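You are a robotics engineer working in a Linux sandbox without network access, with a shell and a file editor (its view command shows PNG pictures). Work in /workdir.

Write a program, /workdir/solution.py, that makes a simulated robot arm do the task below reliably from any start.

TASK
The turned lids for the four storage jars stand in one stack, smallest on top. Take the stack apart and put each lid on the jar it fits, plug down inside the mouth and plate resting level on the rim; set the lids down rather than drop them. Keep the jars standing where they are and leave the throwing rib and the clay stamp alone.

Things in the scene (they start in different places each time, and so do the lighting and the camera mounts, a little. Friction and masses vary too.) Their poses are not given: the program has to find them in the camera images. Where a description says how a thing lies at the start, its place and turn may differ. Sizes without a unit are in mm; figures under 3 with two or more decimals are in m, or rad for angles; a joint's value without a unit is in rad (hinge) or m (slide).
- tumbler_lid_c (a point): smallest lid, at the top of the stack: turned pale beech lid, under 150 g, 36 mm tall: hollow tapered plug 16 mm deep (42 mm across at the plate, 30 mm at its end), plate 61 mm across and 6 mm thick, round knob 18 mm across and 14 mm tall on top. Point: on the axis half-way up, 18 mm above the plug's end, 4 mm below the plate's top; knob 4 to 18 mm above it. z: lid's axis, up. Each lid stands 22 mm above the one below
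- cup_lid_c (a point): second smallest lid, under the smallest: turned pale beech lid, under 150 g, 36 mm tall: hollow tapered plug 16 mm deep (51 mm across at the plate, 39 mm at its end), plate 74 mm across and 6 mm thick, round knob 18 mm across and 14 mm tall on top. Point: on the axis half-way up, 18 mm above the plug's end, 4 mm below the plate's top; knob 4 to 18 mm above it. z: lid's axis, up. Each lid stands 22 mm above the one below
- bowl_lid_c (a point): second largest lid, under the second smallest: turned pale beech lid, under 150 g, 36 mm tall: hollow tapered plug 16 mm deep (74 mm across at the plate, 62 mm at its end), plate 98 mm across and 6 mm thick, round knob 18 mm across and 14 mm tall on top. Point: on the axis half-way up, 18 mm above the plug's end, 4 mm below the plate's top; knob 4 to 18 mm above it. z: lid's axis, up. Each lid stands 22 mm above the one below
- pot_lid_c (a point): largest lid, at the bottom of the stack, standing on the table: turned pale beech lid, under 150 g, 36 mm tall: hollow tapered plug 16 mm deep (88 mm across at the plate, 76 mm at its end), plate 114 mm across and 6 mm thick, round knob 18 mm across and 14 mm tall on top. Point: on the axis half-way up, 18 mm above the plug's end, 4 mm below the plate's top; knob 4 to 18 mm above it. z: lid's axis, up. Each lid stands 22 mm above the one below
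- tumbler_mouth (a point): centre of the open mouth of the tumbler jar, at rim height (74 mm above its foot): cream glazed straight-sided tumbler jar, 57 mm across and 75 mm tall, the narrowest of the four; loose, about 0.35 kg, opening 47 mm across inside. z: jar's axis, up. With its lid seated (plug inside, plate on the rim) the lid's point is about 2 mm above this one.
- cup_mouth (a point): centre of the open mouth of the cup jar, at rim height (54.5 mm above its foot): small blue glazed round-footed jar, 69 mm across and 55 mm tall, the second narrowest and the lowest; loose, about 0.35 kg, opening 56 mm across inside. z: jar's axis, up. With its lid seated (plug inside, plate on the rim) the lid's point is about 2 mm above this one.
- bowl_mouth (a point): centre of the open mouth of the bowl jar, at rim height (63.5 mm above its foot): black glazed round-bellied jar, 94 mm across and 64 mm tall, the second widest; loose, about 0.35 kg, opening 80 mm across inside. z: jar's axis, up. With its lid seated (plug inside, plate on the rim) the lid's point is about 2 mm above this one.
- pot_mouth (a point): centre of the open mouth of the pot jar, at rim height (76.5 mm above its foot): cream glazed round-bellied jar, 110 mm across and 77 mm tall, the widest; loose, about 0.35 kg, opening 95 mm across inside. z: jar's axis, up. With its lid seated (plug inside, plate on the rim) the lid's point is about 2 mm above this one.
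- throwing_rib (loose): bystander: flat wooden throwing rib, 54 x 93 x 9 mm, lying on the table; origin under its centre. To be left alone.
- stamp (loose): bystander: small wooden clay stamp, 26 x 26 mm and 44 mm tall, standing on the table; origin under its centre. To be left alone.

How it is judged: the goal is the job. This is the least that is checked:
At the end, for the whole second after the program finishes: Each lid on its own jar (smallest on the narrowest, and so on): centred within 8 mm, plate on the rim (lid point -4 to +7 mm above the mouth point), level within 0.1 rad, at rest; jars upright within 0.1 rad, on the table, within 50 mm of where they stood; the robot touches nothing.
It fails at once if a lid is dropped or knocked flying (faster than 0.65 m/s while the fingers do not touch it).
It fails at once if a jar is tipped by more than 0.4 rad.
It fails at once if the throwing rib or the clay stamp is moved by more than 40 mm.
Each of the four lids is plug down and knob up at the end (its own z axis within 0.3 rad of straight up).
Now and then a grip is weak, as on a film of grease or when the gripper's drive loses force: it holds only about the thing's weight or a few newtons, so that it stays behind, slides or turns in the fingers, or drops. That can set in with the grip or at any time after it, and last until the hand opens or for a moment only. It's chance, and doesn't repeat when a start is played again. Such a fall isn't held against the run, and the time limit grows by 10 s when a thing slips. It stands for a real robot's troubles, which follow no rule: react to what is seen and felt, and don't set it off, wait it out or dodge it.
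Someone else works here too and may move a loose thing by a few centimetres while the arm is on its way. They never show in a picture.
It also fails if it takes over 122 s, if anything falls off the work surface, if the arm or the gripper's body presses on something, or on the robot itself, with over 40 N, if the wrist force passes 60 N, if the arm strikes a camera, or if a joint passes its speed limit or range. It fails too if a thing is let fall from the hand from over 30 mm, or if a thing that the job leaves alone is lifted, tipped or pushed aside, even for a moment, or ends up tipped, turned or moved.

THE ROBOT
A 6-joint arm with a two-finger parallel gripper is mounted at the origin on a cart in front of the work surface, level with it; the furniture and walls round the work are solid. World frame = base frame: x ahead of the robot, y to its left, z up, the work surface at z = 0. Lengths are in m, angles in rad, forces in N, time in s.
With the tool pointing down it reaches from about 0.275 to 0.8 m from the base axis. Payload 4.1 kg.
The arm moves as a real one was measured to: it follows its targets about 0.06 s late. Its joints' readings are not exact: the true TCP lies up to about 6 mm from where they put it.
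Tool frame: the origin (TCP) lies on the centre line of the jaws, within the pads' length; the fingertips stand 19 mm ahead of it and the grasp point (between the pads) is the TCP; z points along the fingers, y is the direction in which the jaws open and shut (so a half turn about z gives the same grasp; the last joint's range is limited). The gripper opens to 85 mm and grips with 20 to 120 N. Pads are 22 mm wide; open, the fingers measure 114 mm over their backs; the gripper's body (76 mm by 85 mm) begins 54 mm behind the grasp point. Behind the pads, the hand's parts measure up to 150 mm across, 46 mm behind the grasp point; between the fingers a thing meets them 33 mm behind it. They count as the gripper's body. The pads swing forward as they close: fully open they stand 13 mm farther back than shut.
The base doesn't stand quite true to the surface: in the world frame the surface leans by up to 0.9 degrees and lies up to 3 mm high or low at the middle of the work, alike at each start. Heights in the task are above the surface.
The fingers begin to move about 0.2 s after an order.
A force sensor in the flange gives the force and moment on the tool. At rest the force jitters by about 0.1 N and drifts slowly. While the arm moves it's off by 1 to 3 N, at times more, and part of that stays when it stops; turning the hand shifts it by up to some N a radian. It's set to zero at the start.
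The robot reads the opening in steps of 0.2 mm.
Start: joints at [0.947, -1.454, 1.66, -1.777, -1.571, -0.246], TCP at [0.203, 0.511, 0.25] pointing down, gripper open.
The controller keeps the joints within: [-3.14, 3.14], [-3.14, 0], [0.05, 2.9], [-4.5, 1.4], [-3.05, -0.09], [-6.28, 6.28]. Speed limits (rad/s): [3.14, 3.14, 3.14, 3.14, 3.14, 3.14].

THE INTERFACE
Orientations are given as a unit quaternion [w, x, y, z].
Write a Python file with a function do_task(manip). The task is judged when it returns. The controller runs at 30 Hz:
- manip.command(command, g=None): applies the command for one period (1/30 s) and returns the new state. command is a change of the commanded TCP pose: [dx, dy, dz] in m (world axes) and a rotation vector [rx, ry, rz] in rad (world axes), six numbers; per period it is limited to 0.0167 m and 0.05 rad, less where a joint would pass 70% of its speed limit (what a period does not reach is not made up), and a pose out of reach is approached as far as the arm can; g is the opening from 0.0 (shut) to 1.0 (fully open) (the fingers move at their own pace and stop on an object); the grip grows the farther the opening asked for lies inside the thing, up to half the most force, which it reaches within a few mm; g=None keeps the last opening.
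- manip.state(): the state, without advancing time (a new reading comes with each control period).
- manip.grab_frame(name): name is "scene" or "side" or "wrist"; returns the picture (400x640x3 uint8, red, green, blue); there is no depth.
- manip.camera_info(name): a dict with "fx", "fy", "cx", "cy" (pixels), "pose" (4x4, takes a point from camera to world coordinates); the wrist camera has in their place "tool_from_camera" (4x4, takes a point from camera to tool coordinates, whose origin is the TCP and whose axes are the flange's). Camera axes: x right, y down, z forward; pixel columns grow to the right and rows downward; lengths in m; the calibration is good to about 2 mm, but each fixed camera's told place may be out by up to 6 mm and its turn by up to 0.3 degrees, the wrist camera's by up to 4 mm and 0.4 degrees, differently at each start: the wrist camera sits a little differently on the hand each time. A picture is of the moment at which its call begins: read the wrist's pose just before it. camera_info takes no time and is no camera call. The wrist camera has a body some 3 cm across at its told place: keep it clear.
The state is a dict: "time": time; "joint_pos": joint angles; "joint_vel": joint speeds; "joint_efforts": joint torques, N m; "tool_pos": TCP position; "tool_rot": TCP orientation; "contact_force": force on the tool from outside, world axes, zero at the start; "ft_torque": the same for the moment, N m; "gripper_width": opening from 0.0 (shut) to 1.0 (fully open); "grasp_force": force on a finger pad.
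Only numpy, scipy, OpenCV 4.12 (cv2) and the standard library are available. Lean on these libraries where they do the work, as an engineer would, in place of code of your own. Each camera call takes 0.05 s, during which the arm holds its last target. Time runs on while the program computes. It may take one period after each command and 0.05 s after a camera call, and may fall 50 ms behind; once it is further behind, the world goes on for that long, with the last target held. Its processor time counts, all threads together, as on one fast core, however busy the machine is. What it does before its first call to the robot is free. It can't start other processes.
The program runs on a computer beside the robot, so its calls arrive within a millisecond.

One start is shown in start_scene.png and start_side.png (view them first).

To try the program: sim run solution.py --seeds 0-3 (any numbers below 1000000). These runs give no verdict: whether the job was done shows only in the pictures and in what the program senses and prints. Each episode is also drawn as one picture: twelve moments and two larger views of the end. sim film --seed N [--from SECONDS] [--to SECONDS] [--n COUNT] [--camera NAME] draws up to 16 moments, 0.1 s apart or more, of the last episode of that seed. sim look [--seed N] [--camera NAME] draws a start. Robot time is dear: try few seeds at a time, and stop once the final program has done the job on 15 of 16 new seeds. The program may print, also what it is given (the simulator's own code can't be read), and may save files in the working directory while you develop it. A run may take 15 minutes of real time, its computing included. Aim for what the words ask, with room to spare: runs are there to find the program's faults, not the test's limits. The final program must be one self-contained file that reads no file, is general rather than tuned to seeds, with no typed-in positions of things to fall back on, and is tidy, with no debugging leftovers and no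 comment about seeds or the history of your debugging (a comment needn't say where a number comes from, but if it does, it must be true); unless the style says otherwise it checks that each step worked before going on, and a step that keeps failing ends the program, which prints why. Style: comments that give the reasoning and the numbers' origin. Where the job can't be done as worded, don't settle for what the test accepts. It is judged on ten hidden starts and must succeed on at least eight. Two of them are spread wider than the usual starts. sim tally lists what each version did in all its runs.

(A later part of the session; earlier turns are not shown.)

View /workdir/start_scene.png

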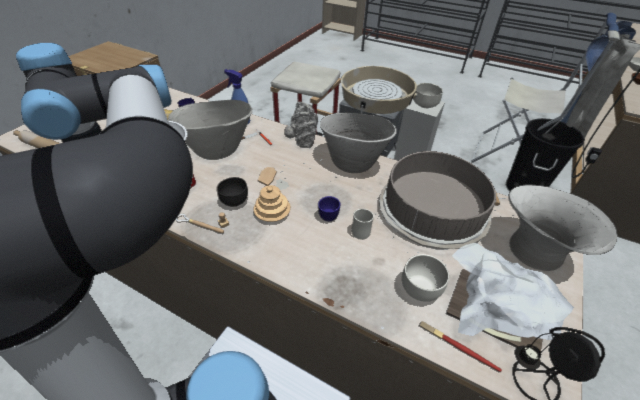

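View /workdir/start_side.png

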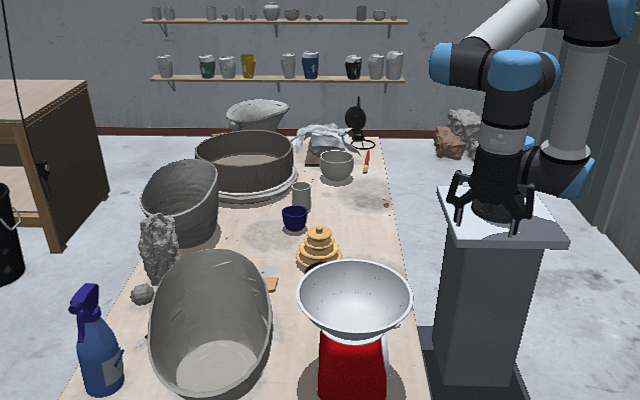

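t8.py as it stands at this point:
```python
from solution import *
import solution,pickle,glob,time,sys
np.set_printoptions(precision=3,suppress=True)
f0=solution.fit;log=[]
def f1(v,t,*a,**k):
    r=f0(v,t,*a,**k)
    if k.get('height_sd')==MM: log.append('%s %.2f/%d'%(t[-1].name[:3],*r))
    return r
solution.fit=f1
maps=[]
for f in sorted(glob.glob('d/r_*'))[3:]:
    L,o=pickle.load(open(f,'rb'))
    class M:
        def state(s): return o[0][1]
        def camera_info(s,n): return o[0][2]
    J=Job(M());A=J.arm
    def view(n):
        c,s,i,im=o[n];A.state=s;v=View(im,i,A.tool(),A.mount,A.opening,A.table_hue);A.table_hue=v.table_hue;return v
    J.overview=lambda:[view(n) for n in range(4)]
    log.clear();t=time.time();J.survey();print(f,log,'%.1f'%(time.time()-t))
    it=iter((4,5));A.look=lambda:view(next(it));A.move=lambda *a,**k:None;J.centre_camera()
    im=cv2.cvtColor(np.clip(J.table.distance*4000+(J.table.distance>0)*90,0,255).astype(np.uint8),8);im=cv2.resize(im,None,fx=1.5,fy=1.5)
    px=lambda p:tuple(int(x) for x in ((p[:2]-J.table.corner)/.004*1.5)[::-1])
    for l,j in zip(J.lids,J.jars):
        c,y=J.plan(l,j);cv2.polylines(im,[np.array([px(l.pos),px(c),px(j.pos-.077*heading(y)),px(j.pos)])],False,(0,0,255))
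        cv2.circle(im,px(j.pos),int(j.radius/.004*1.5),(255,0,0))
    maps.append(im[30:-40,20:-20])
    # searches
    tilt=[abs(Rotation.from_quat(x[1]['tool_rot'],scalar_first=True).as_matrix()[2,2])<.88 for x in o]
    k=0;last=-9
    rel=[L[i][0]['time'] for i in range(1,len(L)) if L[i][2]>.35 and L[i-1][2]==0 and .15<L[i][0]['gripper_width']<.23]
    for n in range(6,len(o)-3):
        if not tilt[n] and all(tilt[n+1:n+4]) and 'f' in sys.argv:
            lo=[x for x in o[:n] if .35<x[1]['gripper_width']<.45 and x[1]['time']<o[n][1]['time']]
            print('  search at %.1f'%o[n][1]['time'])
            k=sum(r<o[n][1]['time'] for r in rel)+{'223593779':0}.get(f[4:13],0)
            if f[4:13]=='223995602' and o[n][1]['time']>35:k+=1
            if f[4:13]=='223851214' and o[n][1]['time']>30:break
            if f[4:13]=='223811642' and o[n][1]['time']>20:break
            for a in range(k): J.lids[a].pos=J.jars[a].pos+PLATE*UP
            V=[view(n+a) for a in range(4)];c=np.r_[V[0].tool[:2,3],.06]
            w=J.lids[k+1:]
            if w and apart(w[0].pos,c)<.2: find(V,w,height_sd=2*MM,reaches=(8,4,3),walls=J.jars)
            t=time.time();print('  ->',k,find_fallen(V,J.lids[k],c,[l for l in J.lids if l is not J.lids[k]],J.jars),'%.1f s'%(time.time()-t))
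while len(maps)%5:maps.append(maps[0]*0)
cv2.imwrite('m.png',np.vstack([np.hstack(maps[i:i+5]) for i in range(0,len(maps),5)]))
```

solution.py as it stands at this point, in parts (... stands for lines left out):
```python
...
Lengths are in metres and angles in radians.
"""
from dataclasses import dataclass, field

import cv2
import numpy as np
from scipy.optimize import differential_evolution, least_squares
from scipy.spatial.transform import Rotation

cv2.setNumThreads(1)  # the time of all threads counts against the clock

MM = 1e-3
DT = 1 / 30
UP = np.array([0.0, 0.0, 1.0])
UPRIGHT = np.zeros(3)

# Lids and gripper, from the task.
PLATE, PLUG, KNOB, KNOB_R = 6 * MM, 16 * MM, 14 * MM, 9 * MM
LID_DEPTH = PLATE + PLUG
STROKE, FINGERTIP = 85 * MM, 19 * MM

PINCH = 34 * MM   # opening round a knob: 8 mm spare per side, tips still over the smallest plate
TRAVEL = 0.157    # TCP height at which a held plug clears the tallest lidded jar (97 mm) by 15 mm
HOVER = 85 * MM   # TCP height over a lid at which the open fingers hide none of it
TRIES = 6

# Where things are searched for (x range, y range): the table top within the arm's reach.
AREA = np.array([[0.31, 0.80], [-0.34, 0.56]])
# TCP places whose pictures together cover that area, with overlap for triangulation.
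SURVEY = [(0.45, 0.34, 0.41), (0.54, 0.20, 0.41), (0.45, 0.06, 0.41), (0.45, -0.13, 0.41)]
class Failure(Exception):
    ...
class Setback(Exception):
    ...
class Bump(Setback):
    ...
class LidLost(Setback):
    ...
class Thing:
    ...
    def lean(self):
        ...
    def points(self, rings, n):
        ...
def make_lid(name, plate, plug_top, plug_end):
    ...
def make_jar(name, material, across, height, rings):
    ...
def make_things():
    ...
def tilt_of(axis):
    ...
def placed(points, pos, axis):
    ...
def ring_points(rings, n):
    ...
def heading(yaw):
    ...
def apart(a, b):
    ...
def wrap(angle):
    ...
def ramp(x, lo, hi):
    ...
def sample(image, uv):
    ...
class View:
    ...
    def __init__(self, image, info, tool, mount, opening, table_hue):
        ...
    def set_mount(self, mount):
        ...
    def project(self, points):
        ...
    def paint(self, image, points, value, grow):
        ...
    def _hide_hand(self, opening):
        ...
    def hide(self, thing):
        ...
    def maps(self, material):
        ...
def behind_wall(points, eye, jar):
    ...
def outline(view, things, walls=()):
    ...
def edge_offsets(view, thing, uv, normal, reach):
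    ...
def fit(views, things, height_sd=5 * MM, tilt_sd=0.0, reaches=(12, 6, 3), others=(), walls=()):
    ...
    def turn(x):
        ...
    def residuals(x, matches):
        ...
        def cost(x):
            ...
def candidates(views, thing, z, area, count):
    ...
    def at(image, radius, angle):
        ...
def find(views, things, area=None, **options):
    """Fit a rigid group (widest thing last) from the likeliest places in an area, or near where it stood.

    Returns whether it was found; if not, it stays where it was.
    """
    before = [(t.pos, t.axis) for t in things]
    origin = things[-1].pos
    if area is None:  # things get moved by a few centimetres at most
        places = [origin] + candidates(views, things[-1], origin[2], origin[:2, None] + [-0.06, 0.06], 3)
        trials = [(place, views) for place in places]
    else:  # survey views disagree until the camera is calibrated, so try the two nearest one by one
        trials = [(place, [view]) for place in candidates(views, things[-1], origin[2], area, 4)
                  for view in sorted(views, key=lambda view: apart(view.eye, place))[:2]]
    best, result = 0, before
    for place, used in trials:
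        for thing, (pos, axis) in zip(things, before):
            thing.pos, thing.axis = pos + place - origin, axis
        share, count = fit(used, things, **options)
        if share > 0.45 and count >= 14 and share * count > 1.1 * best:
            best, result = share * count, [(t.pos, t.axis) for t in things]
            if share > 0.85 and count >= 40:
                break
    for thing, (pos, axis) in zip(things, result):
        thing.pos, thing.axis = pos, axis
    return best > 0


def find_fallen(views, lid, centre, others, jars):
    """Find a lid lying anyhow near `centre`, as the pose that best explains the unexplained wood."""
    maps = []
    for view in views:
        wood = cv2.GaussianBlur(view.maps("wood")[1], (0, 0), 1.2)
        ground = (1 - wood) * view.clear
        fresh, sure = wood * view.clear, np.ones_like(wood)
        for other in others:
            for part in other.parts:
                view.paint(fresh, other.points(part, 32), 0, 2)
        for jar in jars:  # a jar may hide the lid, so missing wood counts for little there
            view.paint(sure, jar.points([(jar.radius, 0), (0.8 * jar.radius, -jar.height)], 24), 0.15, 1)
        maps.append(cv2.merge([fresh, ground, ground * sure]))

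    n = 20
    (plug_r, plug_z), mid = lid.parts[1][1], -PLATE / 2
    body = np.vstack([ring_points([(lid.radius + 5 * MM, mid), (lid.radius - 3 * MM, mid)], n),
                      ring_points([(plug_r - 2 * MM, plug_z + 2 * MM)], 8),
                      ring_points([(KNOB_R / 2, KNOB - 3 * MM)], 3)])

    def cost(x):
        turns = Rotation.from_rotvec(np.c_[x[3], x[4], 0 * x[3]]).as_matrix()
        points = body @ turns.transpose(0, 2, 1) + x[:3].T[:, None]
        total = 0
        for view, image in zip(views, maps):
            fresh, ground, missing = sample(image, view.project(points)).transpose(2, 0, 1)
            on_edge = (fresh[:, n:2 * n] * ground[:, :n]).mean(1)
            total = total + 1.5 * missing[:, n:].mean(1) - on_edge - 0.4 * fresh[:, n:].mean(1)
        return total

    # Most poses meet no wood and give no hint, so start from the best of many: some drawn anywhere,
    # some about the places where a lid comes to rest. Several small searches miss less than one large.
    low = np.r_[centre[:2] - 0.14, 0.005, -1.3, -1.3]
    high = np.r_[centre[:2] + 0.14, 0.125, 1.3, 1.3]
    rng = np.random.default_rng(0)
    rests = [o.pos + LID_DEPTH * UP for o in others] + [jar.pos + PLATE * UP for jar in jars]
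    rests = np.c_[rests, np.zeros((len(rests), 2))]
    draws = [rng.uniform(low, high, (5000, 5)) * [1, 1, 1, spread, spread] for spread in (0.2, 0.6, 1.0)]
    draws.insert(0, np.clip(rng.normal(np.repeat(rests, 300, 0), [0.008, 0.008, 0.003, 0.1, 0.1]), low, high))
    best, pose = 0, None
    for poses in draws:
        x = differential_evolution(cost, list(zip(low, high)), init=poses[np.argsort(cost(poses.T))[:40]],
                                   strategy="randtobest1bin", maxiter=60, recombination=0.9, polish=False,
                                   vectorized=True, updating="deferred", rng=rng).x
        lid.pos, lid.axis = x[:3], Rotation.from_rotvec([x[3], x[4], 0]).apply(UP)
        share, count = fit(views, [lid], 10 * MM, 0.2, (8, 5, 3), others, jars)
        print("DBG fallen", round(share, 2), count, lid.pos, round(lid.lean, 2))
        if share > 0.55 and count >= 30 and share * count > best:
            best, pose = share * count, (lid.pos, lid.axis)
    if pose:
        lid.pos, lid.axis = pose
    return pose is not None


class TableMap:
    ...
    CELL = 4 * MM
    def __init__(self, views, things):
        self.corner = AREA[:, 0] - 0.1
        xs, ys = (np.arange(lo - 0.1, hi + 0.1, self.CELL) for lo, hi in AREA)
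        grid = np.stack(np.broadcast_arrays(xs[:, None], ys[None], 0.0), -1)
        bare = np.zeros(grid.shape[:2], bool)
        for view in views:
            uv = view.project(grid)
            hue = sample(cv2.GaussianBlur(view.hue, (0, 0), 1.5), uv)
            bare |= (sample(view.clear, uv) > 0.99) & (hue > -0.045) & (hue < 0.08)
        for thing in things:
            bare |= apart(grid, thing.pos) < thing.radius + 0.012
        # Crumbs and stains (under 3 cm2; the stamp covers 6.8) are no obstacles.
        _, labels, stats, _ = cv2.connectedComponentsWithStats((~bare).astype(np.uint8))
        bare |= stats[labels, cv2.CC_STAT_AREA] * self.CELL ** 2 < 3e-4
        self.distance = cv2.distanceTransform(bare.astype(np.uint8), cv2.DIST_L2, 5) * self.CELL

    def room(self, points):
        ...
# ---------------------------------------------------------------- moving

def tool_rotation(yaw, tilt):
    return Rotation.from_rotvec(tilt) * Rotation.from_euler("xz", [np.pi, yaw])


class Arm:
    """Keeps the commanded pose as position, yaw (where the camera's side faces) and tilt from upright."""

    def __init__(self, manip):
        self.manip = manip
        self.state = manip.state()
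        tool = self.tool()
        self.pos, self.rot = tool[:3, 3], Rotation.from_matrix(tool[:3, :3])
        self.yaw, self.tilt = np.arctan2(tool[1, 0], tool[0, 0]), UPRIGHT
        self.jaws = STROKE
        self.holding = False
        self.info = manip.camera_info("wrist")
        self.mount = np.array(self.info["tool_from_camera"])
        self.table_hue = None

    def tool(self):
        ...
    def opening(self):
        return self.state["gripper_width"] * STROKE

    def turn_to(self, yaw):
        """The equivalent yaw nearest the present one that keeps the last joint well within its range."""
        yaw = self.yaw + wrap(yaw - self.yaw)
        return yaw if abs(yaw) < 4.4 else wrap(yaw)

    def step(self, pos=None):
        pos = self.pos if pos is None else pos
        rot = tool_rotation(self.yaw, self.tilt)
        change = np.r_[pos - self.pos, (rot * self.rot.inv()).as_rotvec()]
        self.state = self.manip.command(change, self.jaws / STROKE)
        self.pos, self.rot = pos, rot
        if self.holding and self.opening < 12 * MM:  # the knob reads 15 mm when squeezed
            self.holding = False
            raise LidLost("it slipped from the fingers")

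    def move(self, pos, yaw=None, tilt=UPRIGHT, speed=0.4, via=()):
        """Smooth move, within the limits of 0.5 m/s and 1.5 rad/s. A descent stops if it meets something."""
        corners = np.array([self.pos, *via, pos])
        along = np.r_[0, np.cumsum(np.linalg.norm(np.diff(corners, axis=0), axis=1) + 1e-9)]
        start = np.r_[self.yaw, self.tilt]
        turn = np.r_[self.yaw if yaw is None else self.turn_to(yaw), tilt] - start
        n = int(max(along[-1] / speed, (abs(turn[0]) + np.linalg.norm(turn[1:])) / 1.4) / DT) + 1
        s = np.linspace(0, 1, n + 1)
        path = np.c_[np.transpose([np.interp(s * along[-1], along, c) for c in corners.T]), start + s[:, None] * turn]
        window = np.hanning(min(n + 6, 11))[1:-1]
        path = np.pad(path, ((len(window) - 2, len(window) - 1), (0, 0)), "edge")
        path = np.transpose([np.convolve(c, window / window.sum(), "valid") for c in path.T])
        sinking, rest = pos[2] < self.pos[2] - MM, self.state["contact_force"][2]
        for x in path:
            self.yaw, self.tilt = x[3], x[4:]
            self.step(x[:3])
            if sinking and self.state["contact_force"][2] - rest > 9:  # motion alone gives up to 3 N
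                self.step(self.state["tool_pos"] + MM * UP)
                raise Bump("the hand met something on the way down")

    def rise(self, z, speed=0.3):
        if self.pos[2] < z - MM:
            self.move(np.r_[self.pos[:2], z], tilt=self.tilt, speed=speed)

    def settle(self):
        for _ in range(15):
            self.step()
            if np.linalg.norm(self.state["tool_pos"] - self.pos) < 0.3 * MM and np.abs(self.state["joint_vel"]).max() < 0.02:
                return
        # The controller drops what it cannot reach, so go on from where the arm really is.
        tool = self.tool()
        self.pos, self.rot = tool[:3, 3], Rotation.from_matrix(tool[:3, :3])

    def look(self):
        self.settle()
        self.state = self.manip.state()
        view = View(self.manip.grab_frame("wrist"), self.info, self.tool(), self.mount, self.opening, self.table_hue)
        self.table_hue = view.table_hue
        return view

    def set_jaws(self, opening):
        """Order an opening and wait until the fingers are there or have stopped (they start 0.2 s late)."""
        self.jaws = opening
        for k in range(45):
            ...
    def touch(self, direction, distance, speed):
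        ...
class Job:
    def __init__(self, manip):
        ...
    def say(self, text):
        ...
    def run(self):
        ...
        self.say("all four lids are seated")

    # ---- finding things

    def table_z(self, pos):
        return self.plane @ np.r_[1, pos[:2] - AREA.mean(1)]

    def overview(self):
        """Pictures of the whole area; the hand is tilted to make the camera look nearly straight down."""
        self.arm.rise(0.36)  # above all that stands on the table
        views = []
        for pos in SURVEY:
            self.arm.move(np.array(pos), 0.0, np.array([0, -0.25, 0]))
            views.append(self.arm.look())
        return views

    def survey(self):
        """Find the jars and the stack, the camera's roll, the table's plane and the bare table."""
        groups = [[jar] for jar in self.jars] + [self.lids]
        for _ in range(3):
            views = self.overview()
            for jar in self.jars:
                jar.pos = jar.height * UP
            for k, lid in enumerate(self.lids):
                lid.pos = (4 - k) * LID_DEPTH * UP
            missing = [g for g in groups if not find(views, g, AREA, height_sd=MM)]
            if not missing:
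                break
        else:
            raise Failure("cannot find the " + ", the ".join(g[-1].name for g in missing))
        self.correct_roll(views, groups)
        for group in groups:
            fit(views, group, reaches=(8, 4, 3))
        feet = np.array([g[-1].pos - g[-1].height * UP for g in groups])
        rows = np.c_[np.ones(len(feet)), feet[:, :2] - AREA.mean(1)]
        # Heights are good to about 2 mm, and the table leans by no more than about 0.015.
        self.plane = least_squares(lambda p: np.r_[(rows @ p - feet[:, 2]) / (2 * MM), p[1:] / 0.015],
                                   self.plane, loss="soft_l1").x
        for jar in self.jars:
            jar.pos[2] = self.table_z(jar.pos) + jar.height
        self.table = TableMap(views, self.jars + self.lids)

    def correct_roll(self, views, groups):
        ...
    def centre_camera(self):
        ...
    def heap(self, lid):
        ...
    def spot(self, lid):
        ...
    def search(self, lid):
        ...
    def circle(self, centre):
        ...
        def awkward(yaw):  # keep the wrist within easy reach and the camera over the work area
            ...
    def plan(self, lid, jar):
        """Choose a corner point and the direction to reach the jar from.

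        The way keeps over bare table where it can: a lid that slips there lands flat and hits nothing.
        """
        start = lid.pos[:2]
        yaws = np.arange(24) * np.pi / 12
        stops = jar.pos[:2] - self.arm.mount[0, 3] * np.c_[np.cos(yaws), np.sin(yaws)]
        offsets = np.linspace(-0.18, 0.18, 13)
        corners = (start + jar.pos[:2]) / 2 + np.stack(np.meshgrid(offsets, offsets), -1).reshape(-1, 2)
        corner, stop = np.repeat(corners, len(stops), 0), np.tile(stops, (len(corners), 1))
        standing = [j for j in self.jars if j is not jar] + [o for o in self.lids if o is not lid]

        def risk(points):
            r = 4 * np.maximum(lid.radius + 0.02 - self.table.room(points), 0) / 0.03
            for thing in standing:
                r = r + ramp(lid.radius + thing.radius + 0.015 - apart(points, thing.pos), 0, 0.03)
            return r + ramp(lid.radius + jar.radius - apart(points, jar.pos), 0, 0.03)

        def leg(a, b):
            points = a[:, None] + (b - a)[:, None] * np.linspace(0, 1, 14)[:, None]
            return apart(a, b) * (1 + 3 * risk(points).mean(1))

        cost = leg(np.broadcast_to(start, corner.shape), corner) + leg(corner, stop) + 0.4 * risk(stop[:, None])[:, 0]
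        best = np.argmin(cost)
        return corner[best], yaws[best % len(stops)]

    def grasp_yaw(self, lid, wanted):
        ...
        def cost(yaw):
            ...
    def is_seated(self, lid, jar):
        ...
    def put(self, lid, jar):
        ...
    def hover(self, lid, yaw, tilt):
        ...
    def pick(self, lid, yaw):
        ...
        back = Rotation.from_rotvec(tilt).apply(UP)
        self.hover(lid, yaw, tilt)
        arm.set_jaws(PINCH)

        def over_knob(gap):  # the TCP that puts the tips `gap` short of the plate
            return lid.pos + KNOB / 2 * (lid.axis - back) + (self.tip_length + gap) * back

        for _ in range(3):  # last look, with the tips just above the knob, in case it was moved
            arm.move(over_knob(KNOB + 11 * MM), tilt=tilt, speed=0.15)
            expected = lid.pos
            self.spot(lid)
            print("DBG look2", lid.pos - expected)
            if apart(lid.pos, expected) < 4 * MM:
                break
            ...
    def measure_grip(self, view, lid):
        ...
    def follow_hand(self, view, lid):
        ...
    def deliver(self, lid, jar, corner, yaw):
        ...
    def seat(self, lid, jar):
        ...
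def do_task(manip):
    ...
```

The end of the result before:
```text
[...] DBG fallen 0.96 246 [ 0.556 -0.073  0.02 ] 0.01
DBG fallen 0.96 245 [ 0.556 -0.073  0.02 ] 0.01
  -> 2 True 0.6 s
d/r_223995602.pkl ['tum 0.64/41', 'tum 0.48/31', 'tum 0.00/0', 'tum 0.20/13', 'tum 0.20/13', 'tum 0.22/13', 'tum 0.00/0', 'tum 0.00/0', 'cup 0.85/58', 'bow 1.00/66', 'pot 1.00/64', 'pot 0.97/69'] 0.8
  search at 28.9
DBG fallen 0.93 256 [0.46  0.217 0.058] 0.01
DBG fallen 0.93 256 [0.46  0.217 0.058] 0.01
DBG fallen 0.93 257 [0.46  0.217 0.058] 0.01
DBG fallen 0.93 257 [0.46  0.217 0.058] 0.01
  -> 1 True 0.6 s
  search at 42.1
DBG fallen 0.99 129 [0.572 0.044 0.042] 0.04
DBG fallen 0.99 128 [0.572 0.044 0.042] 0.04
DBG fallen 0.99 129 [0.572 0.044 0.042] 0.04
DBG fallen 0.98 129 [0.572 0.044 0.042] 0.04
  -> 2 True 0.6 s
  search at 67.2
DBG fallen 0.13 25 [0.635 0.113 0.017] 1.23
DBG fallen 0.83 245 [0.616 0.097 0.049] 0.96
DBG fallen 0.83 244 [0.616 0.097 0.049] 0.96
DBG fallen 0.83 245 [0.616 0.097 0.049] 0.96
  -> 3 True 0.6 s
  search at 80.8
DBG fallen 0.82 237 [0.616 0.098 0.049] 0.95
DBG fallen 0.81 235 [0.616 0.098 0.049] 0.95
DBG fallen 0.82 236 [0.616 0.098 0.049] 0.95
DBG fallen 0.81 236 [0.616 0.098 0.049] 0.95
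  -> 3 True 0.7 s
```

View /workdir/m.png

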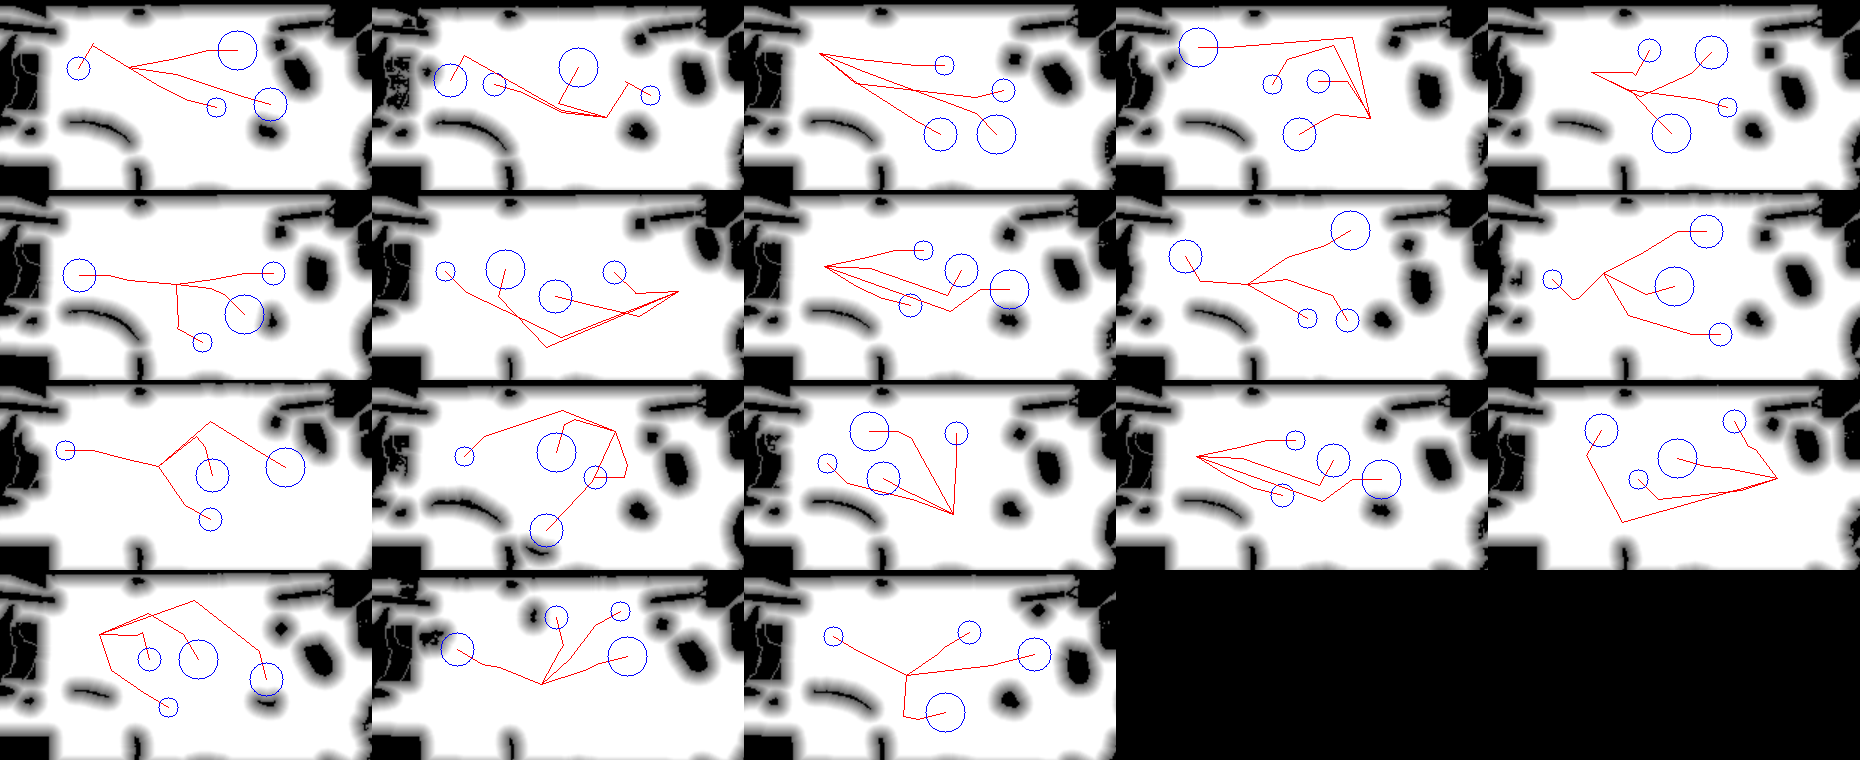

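```bash
cd /workdir; python3 - <<'E'
s=open('solution.py').read()
def rep(a,b):
    global s
    assert s.count(a)==1,a
    s=s.replace(a,b)
rep("""TRAVEL = 0.157    # TCP height at which a held plug clears the tallest lidded jar (97 mm) by 15 mm
""","""# TCP height for carrying. The plug ends 43 mm lower, which clears the lidded jars (97 mm) and the
# basin beside the work (about 120 mm in the side picture), yet keeps a fall short.
TRAVEL = 0.175
""")
a=s.index("        bare = np.zeros(grid.shape[:2], bool)");b=s.index("        # Crumbs and stains")
s=s[:a]+'''        seen, odd = np.zeros((2, *grid.shape[:2]), bool)
        for view in views:
            visible = view.clear.copy()
            for thing in things:
                view.paint(visible, thing.points([(thing.radius, 0), (thing.radius, -thing.height)], 24), 0, 5)
            uv = view.project(grid)
            hue, visible = sample(cv2.GaussianBlur(view.hue, (0, 0), 1.5), uv), sample(visible, uv) > 0.99
            seen |= visible
            odd |= visible & ((hue < -0.05) | (hue > 0.08))
        bare = seen & ~odd
        for thing in things:
            bare |= ~seen & (apart(grid, thing.pos) < thing.radius + 0.05)
'''+s[b:]
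rep("""        standing = [j for j in self.jars if j is not jar] + [o for o in self.lids if o is not lid]

        def risk(points):
            r = 4 * np.maximum(lid.radius + 0.02 - self.table.room(points), 0) / 0.03
""","""        standing = [j for j in self.jars if j is not jar] + [o for o in self.lids if o is not lid]
        # Clutter of the table's own colour is not in the map, so stay among the task's things.
        fence = ConvexHull(np.vstack([t.points([(t.radius, 0)], 12)[:, :2] for t in self.jars + self.lids])).equations

        def risk(points):
            outside = (points @ fence[:, :2].T + fence[:, 2]).max(-1)
            r = 3 * np.maximum(outside + lid.radius - 0.04, 0) / 0.03
            r += 3 * np.maximum(lid.radius + 0.02 - self.table.room(points), 0) / 0.03
""")
rep("from scipy.spatial.transform","from scipy.spatial import ConvexHull\nfrom scipy.spatial.transform")
rep("apart(view.eye, place))[:2]]","apart(view.eye, place))[:3]]")
rep("try the two nearest one by one","try the nearest ones singly")
rep("if share > 0.45 and count >= 14 and","if share > 0.4 and count >= 14 and")
rep("low = np.r_[centre[:2] - 0.14, 0.005,","low = np.r_[centre[:2] - 0.14, 0.012,")
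rep("""        if share > 0.55 and count >= 30 and share * count > best:
            best, pose = share * count, (lid.pos, lid.axis)""","""        if share > 0.55 and count >= 30 and lid.pos[2] > low[2] and share ** 2 * count > best:  # the rib lies lower
            best, pose = share ** 2 * count, (lid.pos, lid.axis)""")
rep("    def overview(self):","    def overview(self, shift=0.0):")
rep("self.arm.move(np.array(pos), 0.0,","self.arm.move(np.add(pos, [shift, shift, 0]), 0.0,")
rep("""        for _ in range(3):
            views = self.overview()""","""        for shift in (0.0, 0.04, -0.04):  # a second try needs other reflections and shadows
            views = self.overview(shift)""")
# bookkeeping
rep("""        self.pos, self.rot = tool[:3, 3], Rotation.from_matrix(tool[:3, :3])
        self.yaw, self.tilt = np.arctan2(tool[1, 0], tool[0, 0]), UPRIGHT
""","""        self.pos, self.yaw, self.tilt = tool[:3, 3], np.arctan2(tool[1, 0], tool[0, 0]), UPRIGHT
        self.sent = self.pos, Rotation.from_matrix(tool[:3, :3])  # the sum of all commands so far
""")
a=s.index("    def step(self");b=s.index("        if self.holding and self.opening")
s=s[:a]+'''    def step(self, pos=None):
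        """One period towards the wanted pose, within the limits of 16.7 mm and 0.05 rad."""
        self.pos = self.pos if pos is None else pos
        shift = self.pos - self.sent[0]
        turn = (tool_rotation(self.yaw, self.tilt) * self.sent[1].inv()).as_rotvec()
        shift *= 0.016 / max(np.linalg.norm(shift), 0.016)
        turn *= 0.048 / max(np.linalg.norm(turn), 0.048)
        self.state = self.manip.command(np.r_[shift, turn], self.jaws / STROKE)
        self.sent = self.sent[0] + shift, Rotation.from_rotvec(turn) * self.sent[1]
'''+s[b:]
a=s.index("    def settle(self");b=s.index("    def look(self")
s=s[:a]+'''    def settle(self):
        """Wait until the arm rests at the wanted pose."""
        for k in range(30):
            self.step()
            tool = self.tool()
            pos, rot = tool[:3, 3], Rotation.from_matrix(tool[:3, :3])
            if np.abs(self.state["joint_vel"]).max() < 0.02:
                turn = (tool_rotation(self.yaw, self.tilt) * rot.inv()).magnitude()
                if np.linalg.norm(self.pos - pos) < 0.3 * MM and turn < 0.003:
                    return
                if k % 8 == 7:  # the controller drops what a period does not reach, so ask again
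                    print("DBG resync", self.pos - pos, turn)
                    self.sent = pos, rot

'''+s[b:]
rep("np.linalg.norm(turn[1:])) / 1.4)","np.linalg.norm(turn[1:])) / 1.25)")
rep("""        \"\"\"Smooth move, within the limits of 0.5 m/s and 1.5 rad/s. A descent stops if it meets something.\"\"\"""","""        \"\"\"Smooth move, turning at up to 1.25 rad/s. A descent stops if it meets something.\"\"\"""")
rep('''"""Keeps the commanded pose as''','''"""Keeps the wanted pose as''')
open('solution.py','w').write(s)
E
sed -i 's/J.overview=lambda:/J.overview=lambda s=0:/' t8.py; OMP_NUM_THREADS=1 python3 t8.py | grep -vE "DBG (roll|offset)|^ \[" | cut -c1-100
```

View /workdir/m.png

```text
d/r_222953468.pkl ['tum 0.80/51', 'tum 0.69/44', 'tum 0.64/41', 'tum 0.00/0', 'tum 0.00/0', 'tum 0.0
d/r_222955367.pkl ['tum 0.94/60', 'cup 1.00/64', 'bow 1.00/66', 'pot 0.98/63', 'pot 1.00/64'] 0.7
d/r_222955430.pkl ['tum 0.98/63', 'cup 0.83/53', 'cup 0.87/59', 'bow 1.00/68', 'pot 0.97/62', 'pot 0
d/r_223008587.pkl ['tum 0.64/41', 'tum 0.70/45', 'tum 0.33/19', 'tum 0.00/0', 'tum 0.00/0', 'tum 0.0
d/r_223135745.pkl ['tum 0.72/46', 'tum 0.67/43', 'tum 0.72/46', 'tum 0.00/0', 'tum 0.00/0', 'tum 0.0
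d/r_223136287.pkl ['tum 0.75/48', 'tum 0.54/19', 'tum 0.70/23', 'tum 0.17/11', 'tum 0.00/0', 'tum 0.
d/r_223140973.pkl ['tum 0.44/28', 'tum 0.70/45', 'tum 0.71/30', 'tum 0.00/0', 'tum 0.00/0', 'tum 0.0
d/r_223222796.pkl ['tum 1.00/64', 'cup 0.85/56', 'cup 1.00/68', 'bow 1.00/68', 'pot 0.88/56', 'pot 1
d/r_223237570.pkl ['tum 0.80/51', 'tum 0.94/60', 'cup 0.62/40', 'cup 0.91/62', 'bow 0.97/66', 'pot 0
d/r_223244599.pkl ['tum 0.67/43', 'tum 0.89/57', 'cup 0.95/63', 'bow 1.00/52', 'pot 1.00/64', 'pot 1
d/r_223251741.pkl ['tum 0.30/19', 'tum 0.89/57', 'cup 0.92/59', 'bow 1.00/66', 'pot 0.89/57', 'pot 1
d/r_223319117.pkl ['tum 0.73/47', 'tum 0.50/32', 'tum 0.50/32', 'tum 0.00/0', 'tum 0.00/0', 'tum 0.0
d/r_223593779.pkl ['tum 0.92/59', 'cup 1.00/68', 'bow 0.93/63', 'pot 0.89/57', 'pot 0.97/66'] 0.8
d/r_223615727.pkl ['tum 1.00/64', 'cup 0.85/56', 'cup 1.00/68', 'bow 1.00/68', 'pot 0.88/56', 'pot 1
d/r_223811642.pkl ['tum 0.75/48', 'tum 0.81/52', 'tum 0.92/59', 'cup 0.99/67', 'bow 1.00/68', 'pot 0
d/r_223851214.pkl ['tum 1.00/64', 'cup 0.91/58', 'bow 1.00/68', 'pot 0.80/51', 'pot 0.83/53', 'pot 0
d/r_223930179.pkl ['tum 0.64/41', 'tum 0.62/40', 'tum 0.84/38', 'tum 0.22/14', 'tum 0.22/14', 'tum 0
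d/r_223995602.pkl ['tum 0.64/41', 'tum 0.48/31', 'tum 0.53/34', 'tum 0.00/0', 'tum 0.20/13', 'tum 0.
```

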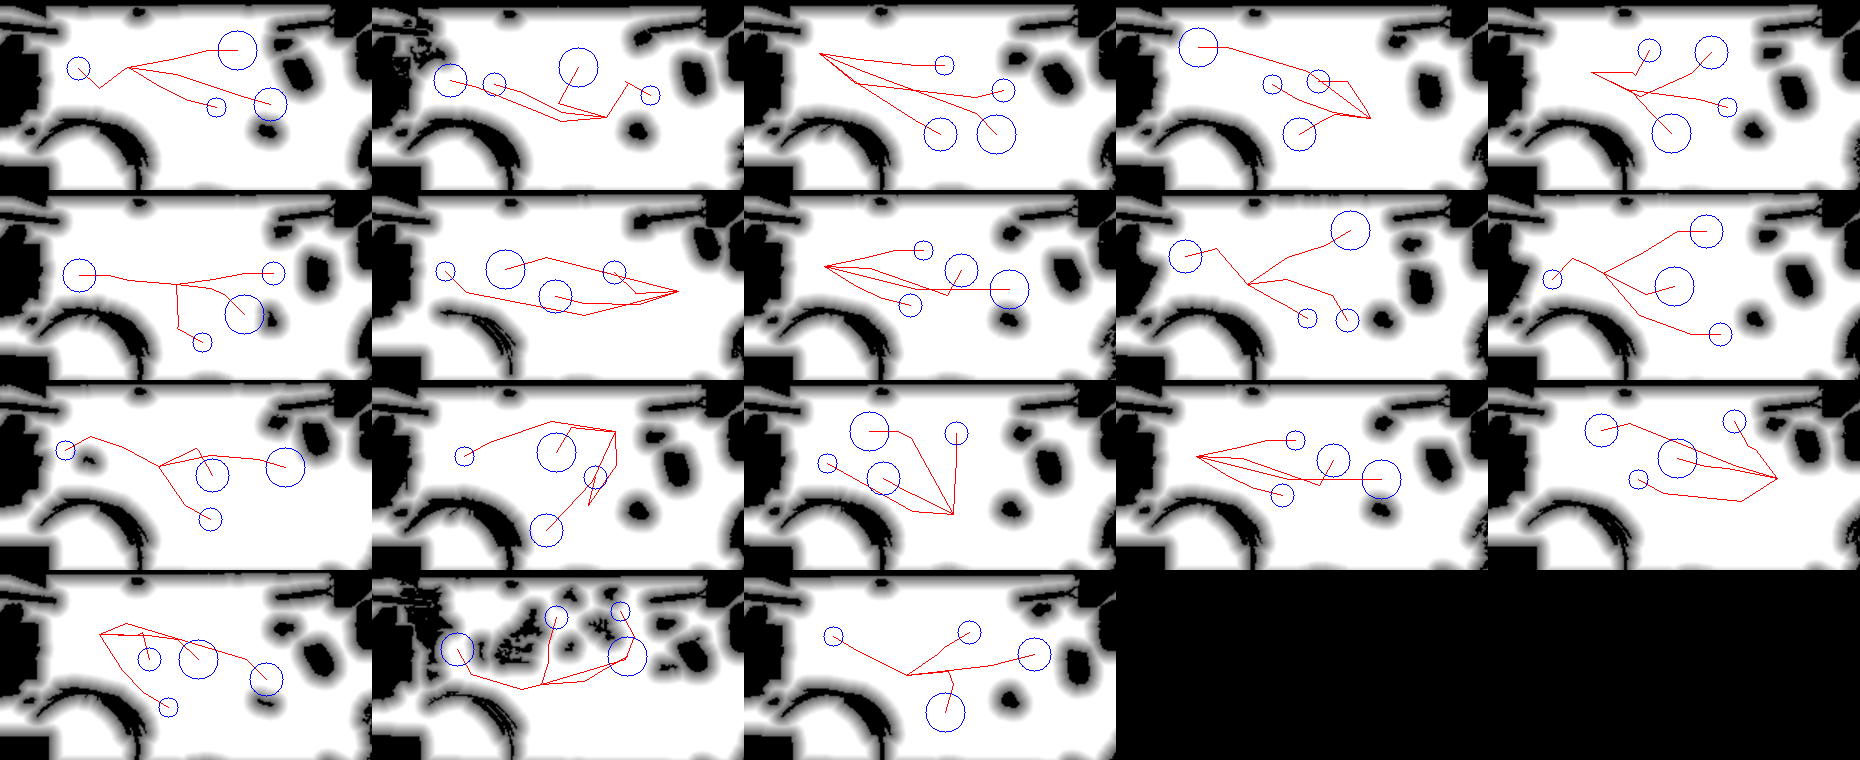

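```bash
cd /workdir; python3 - <<'E'
s=open('solution.py').read()
a="""            hue, visible = sample(cv2.GaussianBlur(view.hue, (0, 0), 1.5), uv), sample(visible, uv) > 0.99
"""
assert a in s
s=s.replace(a,a+"""            hue -= np.median(hue[visible])  # glare shifts it a little from view to view
""")
open('solution.py','w').write(s)
E
cat solution.py inj.py rec.py > devi.py; sim run devi.py --seeds 21,23,25,26 > o2.txt; grep -vE "DBG (look2|seated|roll|offset|jar|fallen|held 0|touch)" o2.txt| grep -v '^ *\[ *[-0-9. ]*\]'
```

```text
seed 21: ran (90.51 s, 4.09 s of it while the program computed)
  peaks (forces smoothed over 0.04 s; joint_speed as a share of its limit): {'wrist_N': 8.25, 'joint_speed': 0.6}
  printed:
    DBG held 1.0 35 [-0.0008 -0.0009  0.0244] [-0.0067 -0.0006 -1.    ] True
    INJ drop 14.9417 [0.5924 0.0797 0.1779]
    [ 15.4 s] tumbler lid: it slipped from the fingers
    [ 23.4 s] tumbler lid found, leaning 0.43 rad
    DBG found [0.6162 0.1624 0.03  ] [-0.3694  0.1973  0.9081] [0.5541 0.385  0.0653]
    DBG resync [-0.0002 -0.0001 -0.0004] 0.0010714271214574108
    [ 28.1 s] tumbler lid: the knob is not between the fingers
    DBG resync [0.0002 0.0001 0.0004] 0.001095749632109224
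    [ 38.1 s] tumbler lid found, leaning 0.02 rad
    DBG found [0.6094 0.1643 0.0222] [0.0177 0.0031 0.9998] [0.5541 0.385  0.0653]
    [ 43.0 s] tumbler lid: the knob is not between the fingers
    [ 51.0 s] tumbler lid found, leaning 0.02 rad
    DBG found [0.6105 0.1639 0.0221] [ 0.0225 -0.0005  0.9997] [0.5541 0.385  0.0653]
    [ 55.7 s] tumbler lid: the knob is not between the fingers
    [ 63.8 s] tumbler lid found, leaning 0.02 rad
    DBG found [0.6112 0.1635 0.0221] [ 0.0226 -0.0001  0.9997] [0.5541 0.385  0.0653]
    [ 68.5 s] tumbler lid: the knob is not between the fingers
    [ 76.5 s] tumbler lid found, leaning 0.02 rad
    DBG found [0.6117 0.1627 0.0221] [ 0.0213 -0.0019  0.9998] [0.5541 0.385  0.0653]
    [ 81.1 s] tumbler lid: the knob is not between the fingers
    [ 89.1 s] tumbler lid found, leaning 0.02 rad
    DBG found [0.6123 0.1618 0.0221] [ 0.0225 -0.0005  0.9997] [0.5541 0.385  0.0653]
    [ 89.1 s] stopping: the tumbler lid is still not seated after 6 tries
    REC d/r_224305365.pkl
seed 23: ran (97.69 s, 5.84 s of it while the program computed)
  peaks (forces smoothed over 0.04 s; joint_speed as a share of its limit): {'wrist_N': 4.6, 'joint_speed': 0.56}
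  printed:
    DBG held 1.0 31 [ 0.0005 -0.0011  0.0205] [-0.0103 -0.0095 -0.9999] True
    INJ drop 13.8833 [0.6003 0.0053 0.1781]
    [ 14.3 s] tumbler lid: it slipped from the fingers
    [ 21.7 s] tumbler lid found, leaning 0.43 rad
    DBG found [ 0.4934 -0.1182  0.0409] [ 0.4107 -0.0479  0.9105] [ 0.4614 -0.1181  0.0639]
    [ 26.5 s] tumbler lid: the knob is not between the fingers
    [ 35.8 s] tumbler lid found, leaning 1.20 rad
    DBG found [ 0.4349 -0.133   0.0529] [-0.6074 -0.7077  0.361 ] [ 0.4606 -0.118   0.0648]
    [ 41.9 s] tumbler lid: the knob is not between the fingers
    [ 50.9 s] tumbler lid found, leaning 0.79 rad
    DBG found [ 0.4882 -0.089   0.0648] [0.4689 0.5327 0.7045] [ 0.462  -0.1177  0.0656]
    [ 56.4 s] tumbler lid: the knob is not between the fingers
    [ 66.4 s] tumbler lid found, leaning 0.20 rad
    DBG found [ 0.4729 -0.1064  0.0696] [0.1235 0.1517 0.9807] [ 0.4624 -0.1175  0.0638]
    [ 72.2 s] tumbler lid: the knob is not between the fingers
    [ 80.8 s] tumbler lid found, leaning 0.83 rad
    DBG found [ 0.4884 -0.0878  0.0575] [0.4997 0.5413 0.6762] [ 0.462  -0.1179  0.0656]
    [ 86.2 s] tumbler lid: the knob is not between the fingers
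    [ 96.3 s] tumbler lid found, leaning 0.25 rad
    DBG found [ 0.4791 -0.1014  0.0518] [0.091  0.2351 0.9677] [ 0.4616 -0.1189  0.0654]
    [ 96.3 s] stopping: the tumbler lid is still not seated after 6 tries
    REC d/r_224324129.pkl
seed 25: ran (117.96 s, 2.69 s of it while the program computed)
  peaks (forces smoothed over 0.04 s; joint_speed as a share of its limit): {'wrist_N': 9.34, 'joint_speed': 0.62}
  printed:
    DBG held 1.0 35 [ 0.0001 -0.0001  0.0243] [-0.0098 -0.0048 -0.9999] True
    INJ drop 13.775 [0.4818 0.2732 0.1747]
    [ 14.2 s] tumbler lid: it slipped from the fingers
    [ 24.7 s] tumbler lid found, leaning 0.02 rad
    DBG found [0.4874 0.2563 0.021 ] [0.0189 0.0013 0.9998] [0.5198 0.0659 0.0631]
    DBG held 1.0 35 [-0.     -0.0001  0.0246] [-0.0056 -0.0031 -1.    ] True
    DBG seat [-0.     -0.     -0.0021]
    [ 41.2 s] tumbler lid is seated
    DBG held 1.0 33 [-0.0004 -0.0007  0.024 ] [-0.0077 -0.0035 -1.    ] True
    INJ drop 50.0583 [ 0.4869 -0.1155  0.17  ]
    [ 50.5 s] cup lid: it slipped from the fingers
    [ 58.2 s] cup lid found, leaning 0.02 rad
    DBG found [ 0.495  -0.0781  0.0213] [-0.0173  0.0012  0.9999] [0.5203 0.0658 0.0418]
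    DBG held 1.0 33 [ 0.0003 -0.0006  0.0234] [-0.0037  0.0026 -1.    ] True
    DBG seat [ 0.     -0.      0.0026]
    [ 70.7 s] cup lid is seated
    DBG held 1.0 28 [-0.0002 -0.0007  0.0242] [-0.0057 -0.0014 -1.    ] True
    INJ drop 77.9417 [0.6225 0.1285 0.1768]
    [ 78.4 s] bowl lid: it slipped from the fingers
    [ 87.7 s] bowl lid found, leaning 1.00 rad
    DBG found [0.634  0.1085 0.0467] [-0.7834  0.3054  0.5413] [0.52   0.0661 0.0216]
    DBG seat [ 0.    -0.    -0.002]
    [ 98.8 s] bowl lid is seated
    DBG held 1.0 35 [ 0.0002 -0.      0.0239] [-0.0119 -0.0066 -0.9999] True
    DBG seat [-0.      0.     -0.0008]
    [110.5 s] pot lid is seated
    [111.8 s] tumbler lid is seated
    [114.1 s] cup lid is seated
    [116.1 s] bowl lid is seated
    [116.6 s] all four lids are seated
    REC d/r_224403639.pkl
seed 26: ran (102.74 s, 4.62 s of it while the program computed)
  peaks (forces smoothed over 0.04 s; joint_speed as a share of its limit): {'wrist_N': 10.43, 'joint_speed': 0.64}
  printed:
    DBG held 1.0 35 [-0.0019  0.      0.0245] [-0.0059  0.0076 -1.    ] True
    INJ drop 15.5667 [0.4803 0.0369 0.1737]
    [ 16.1 s] tumbler lid: it slipped from the fingers
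    [ 36.2 s] tumbler lid found, leaning 0.58 rad
    DBG found [0.4737 0.064  0.0233] [-0.0407  0.5423  0.8392] [0.5464 0.436  0.0666]
    DBG resync [-0.0003  0.0001 -0.0003] 0.0010428440581423523
    [ 42.6 s] tumbler lid: the knob is not between the fingers
    DBG resync [ 0.0003 -0.      0.0004] 0.0010555818105777075
    [ 50.9 s] tumbler lid found, leaning 0.03 rad
    DBG found [0.4758 0.0513 0.0209] [-0.0138  0.0279  0.9995] [0.5464 0.436  0.0666]
    [ 55.4 s] tumbler lid: the knob is not between the fingers
    [ 63.4 s] tumbler lid found, leaning 0.03 rad
    DBG found [0.4759 0.0515 0.0211] [-0.0154  0.0261  0.9995] [0.5464 0.436  0.0666]
    [ 68.0 s] tumbler lid: the knob is not between the fingers
    [ 76.1 s] tumbler lid found, leaning 0.03 rad
    DBG found [0.4761 0.0515 0.021 ] [-0.0151  0.0263  0.9995] [0.5464 0.436  0.0666]
    [ 80.7 s] tumbler lid: the knob is not between the fingers
    [ 88.8 s] tumbler lid found, leaning 0.03 rad
    DBG found [0.4762 0.0517 0.021 ] [-0.0142  0.0276  0.9995] [0.5464 0.436  0.0666]
    [ 93.3 s] tumbler lid: the knob is not between the fingers
    [101.4 s] tumbler lid found, leaning 0.03 rad
    DBG found [0.4763 0.0518 0.021 ] [-0.0147  0.0267  0.9995] [0.5464 0.436  0.0666]
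    [101.4 s] stopping: the tumbler lid is still not seated after 6 tries
    REC d/r_224333341.pkl
seed 21 drawn, picture: /workdir/pics/film_29_21.png
seed 23 drawn, picture: /workdir/pics/film_29_23.png
seed 25 drawn, picture: /workdir/pics/film_29_25.png
seed 26 drawn, picture: /workdir/pics/film_29_26.png
4 run
```

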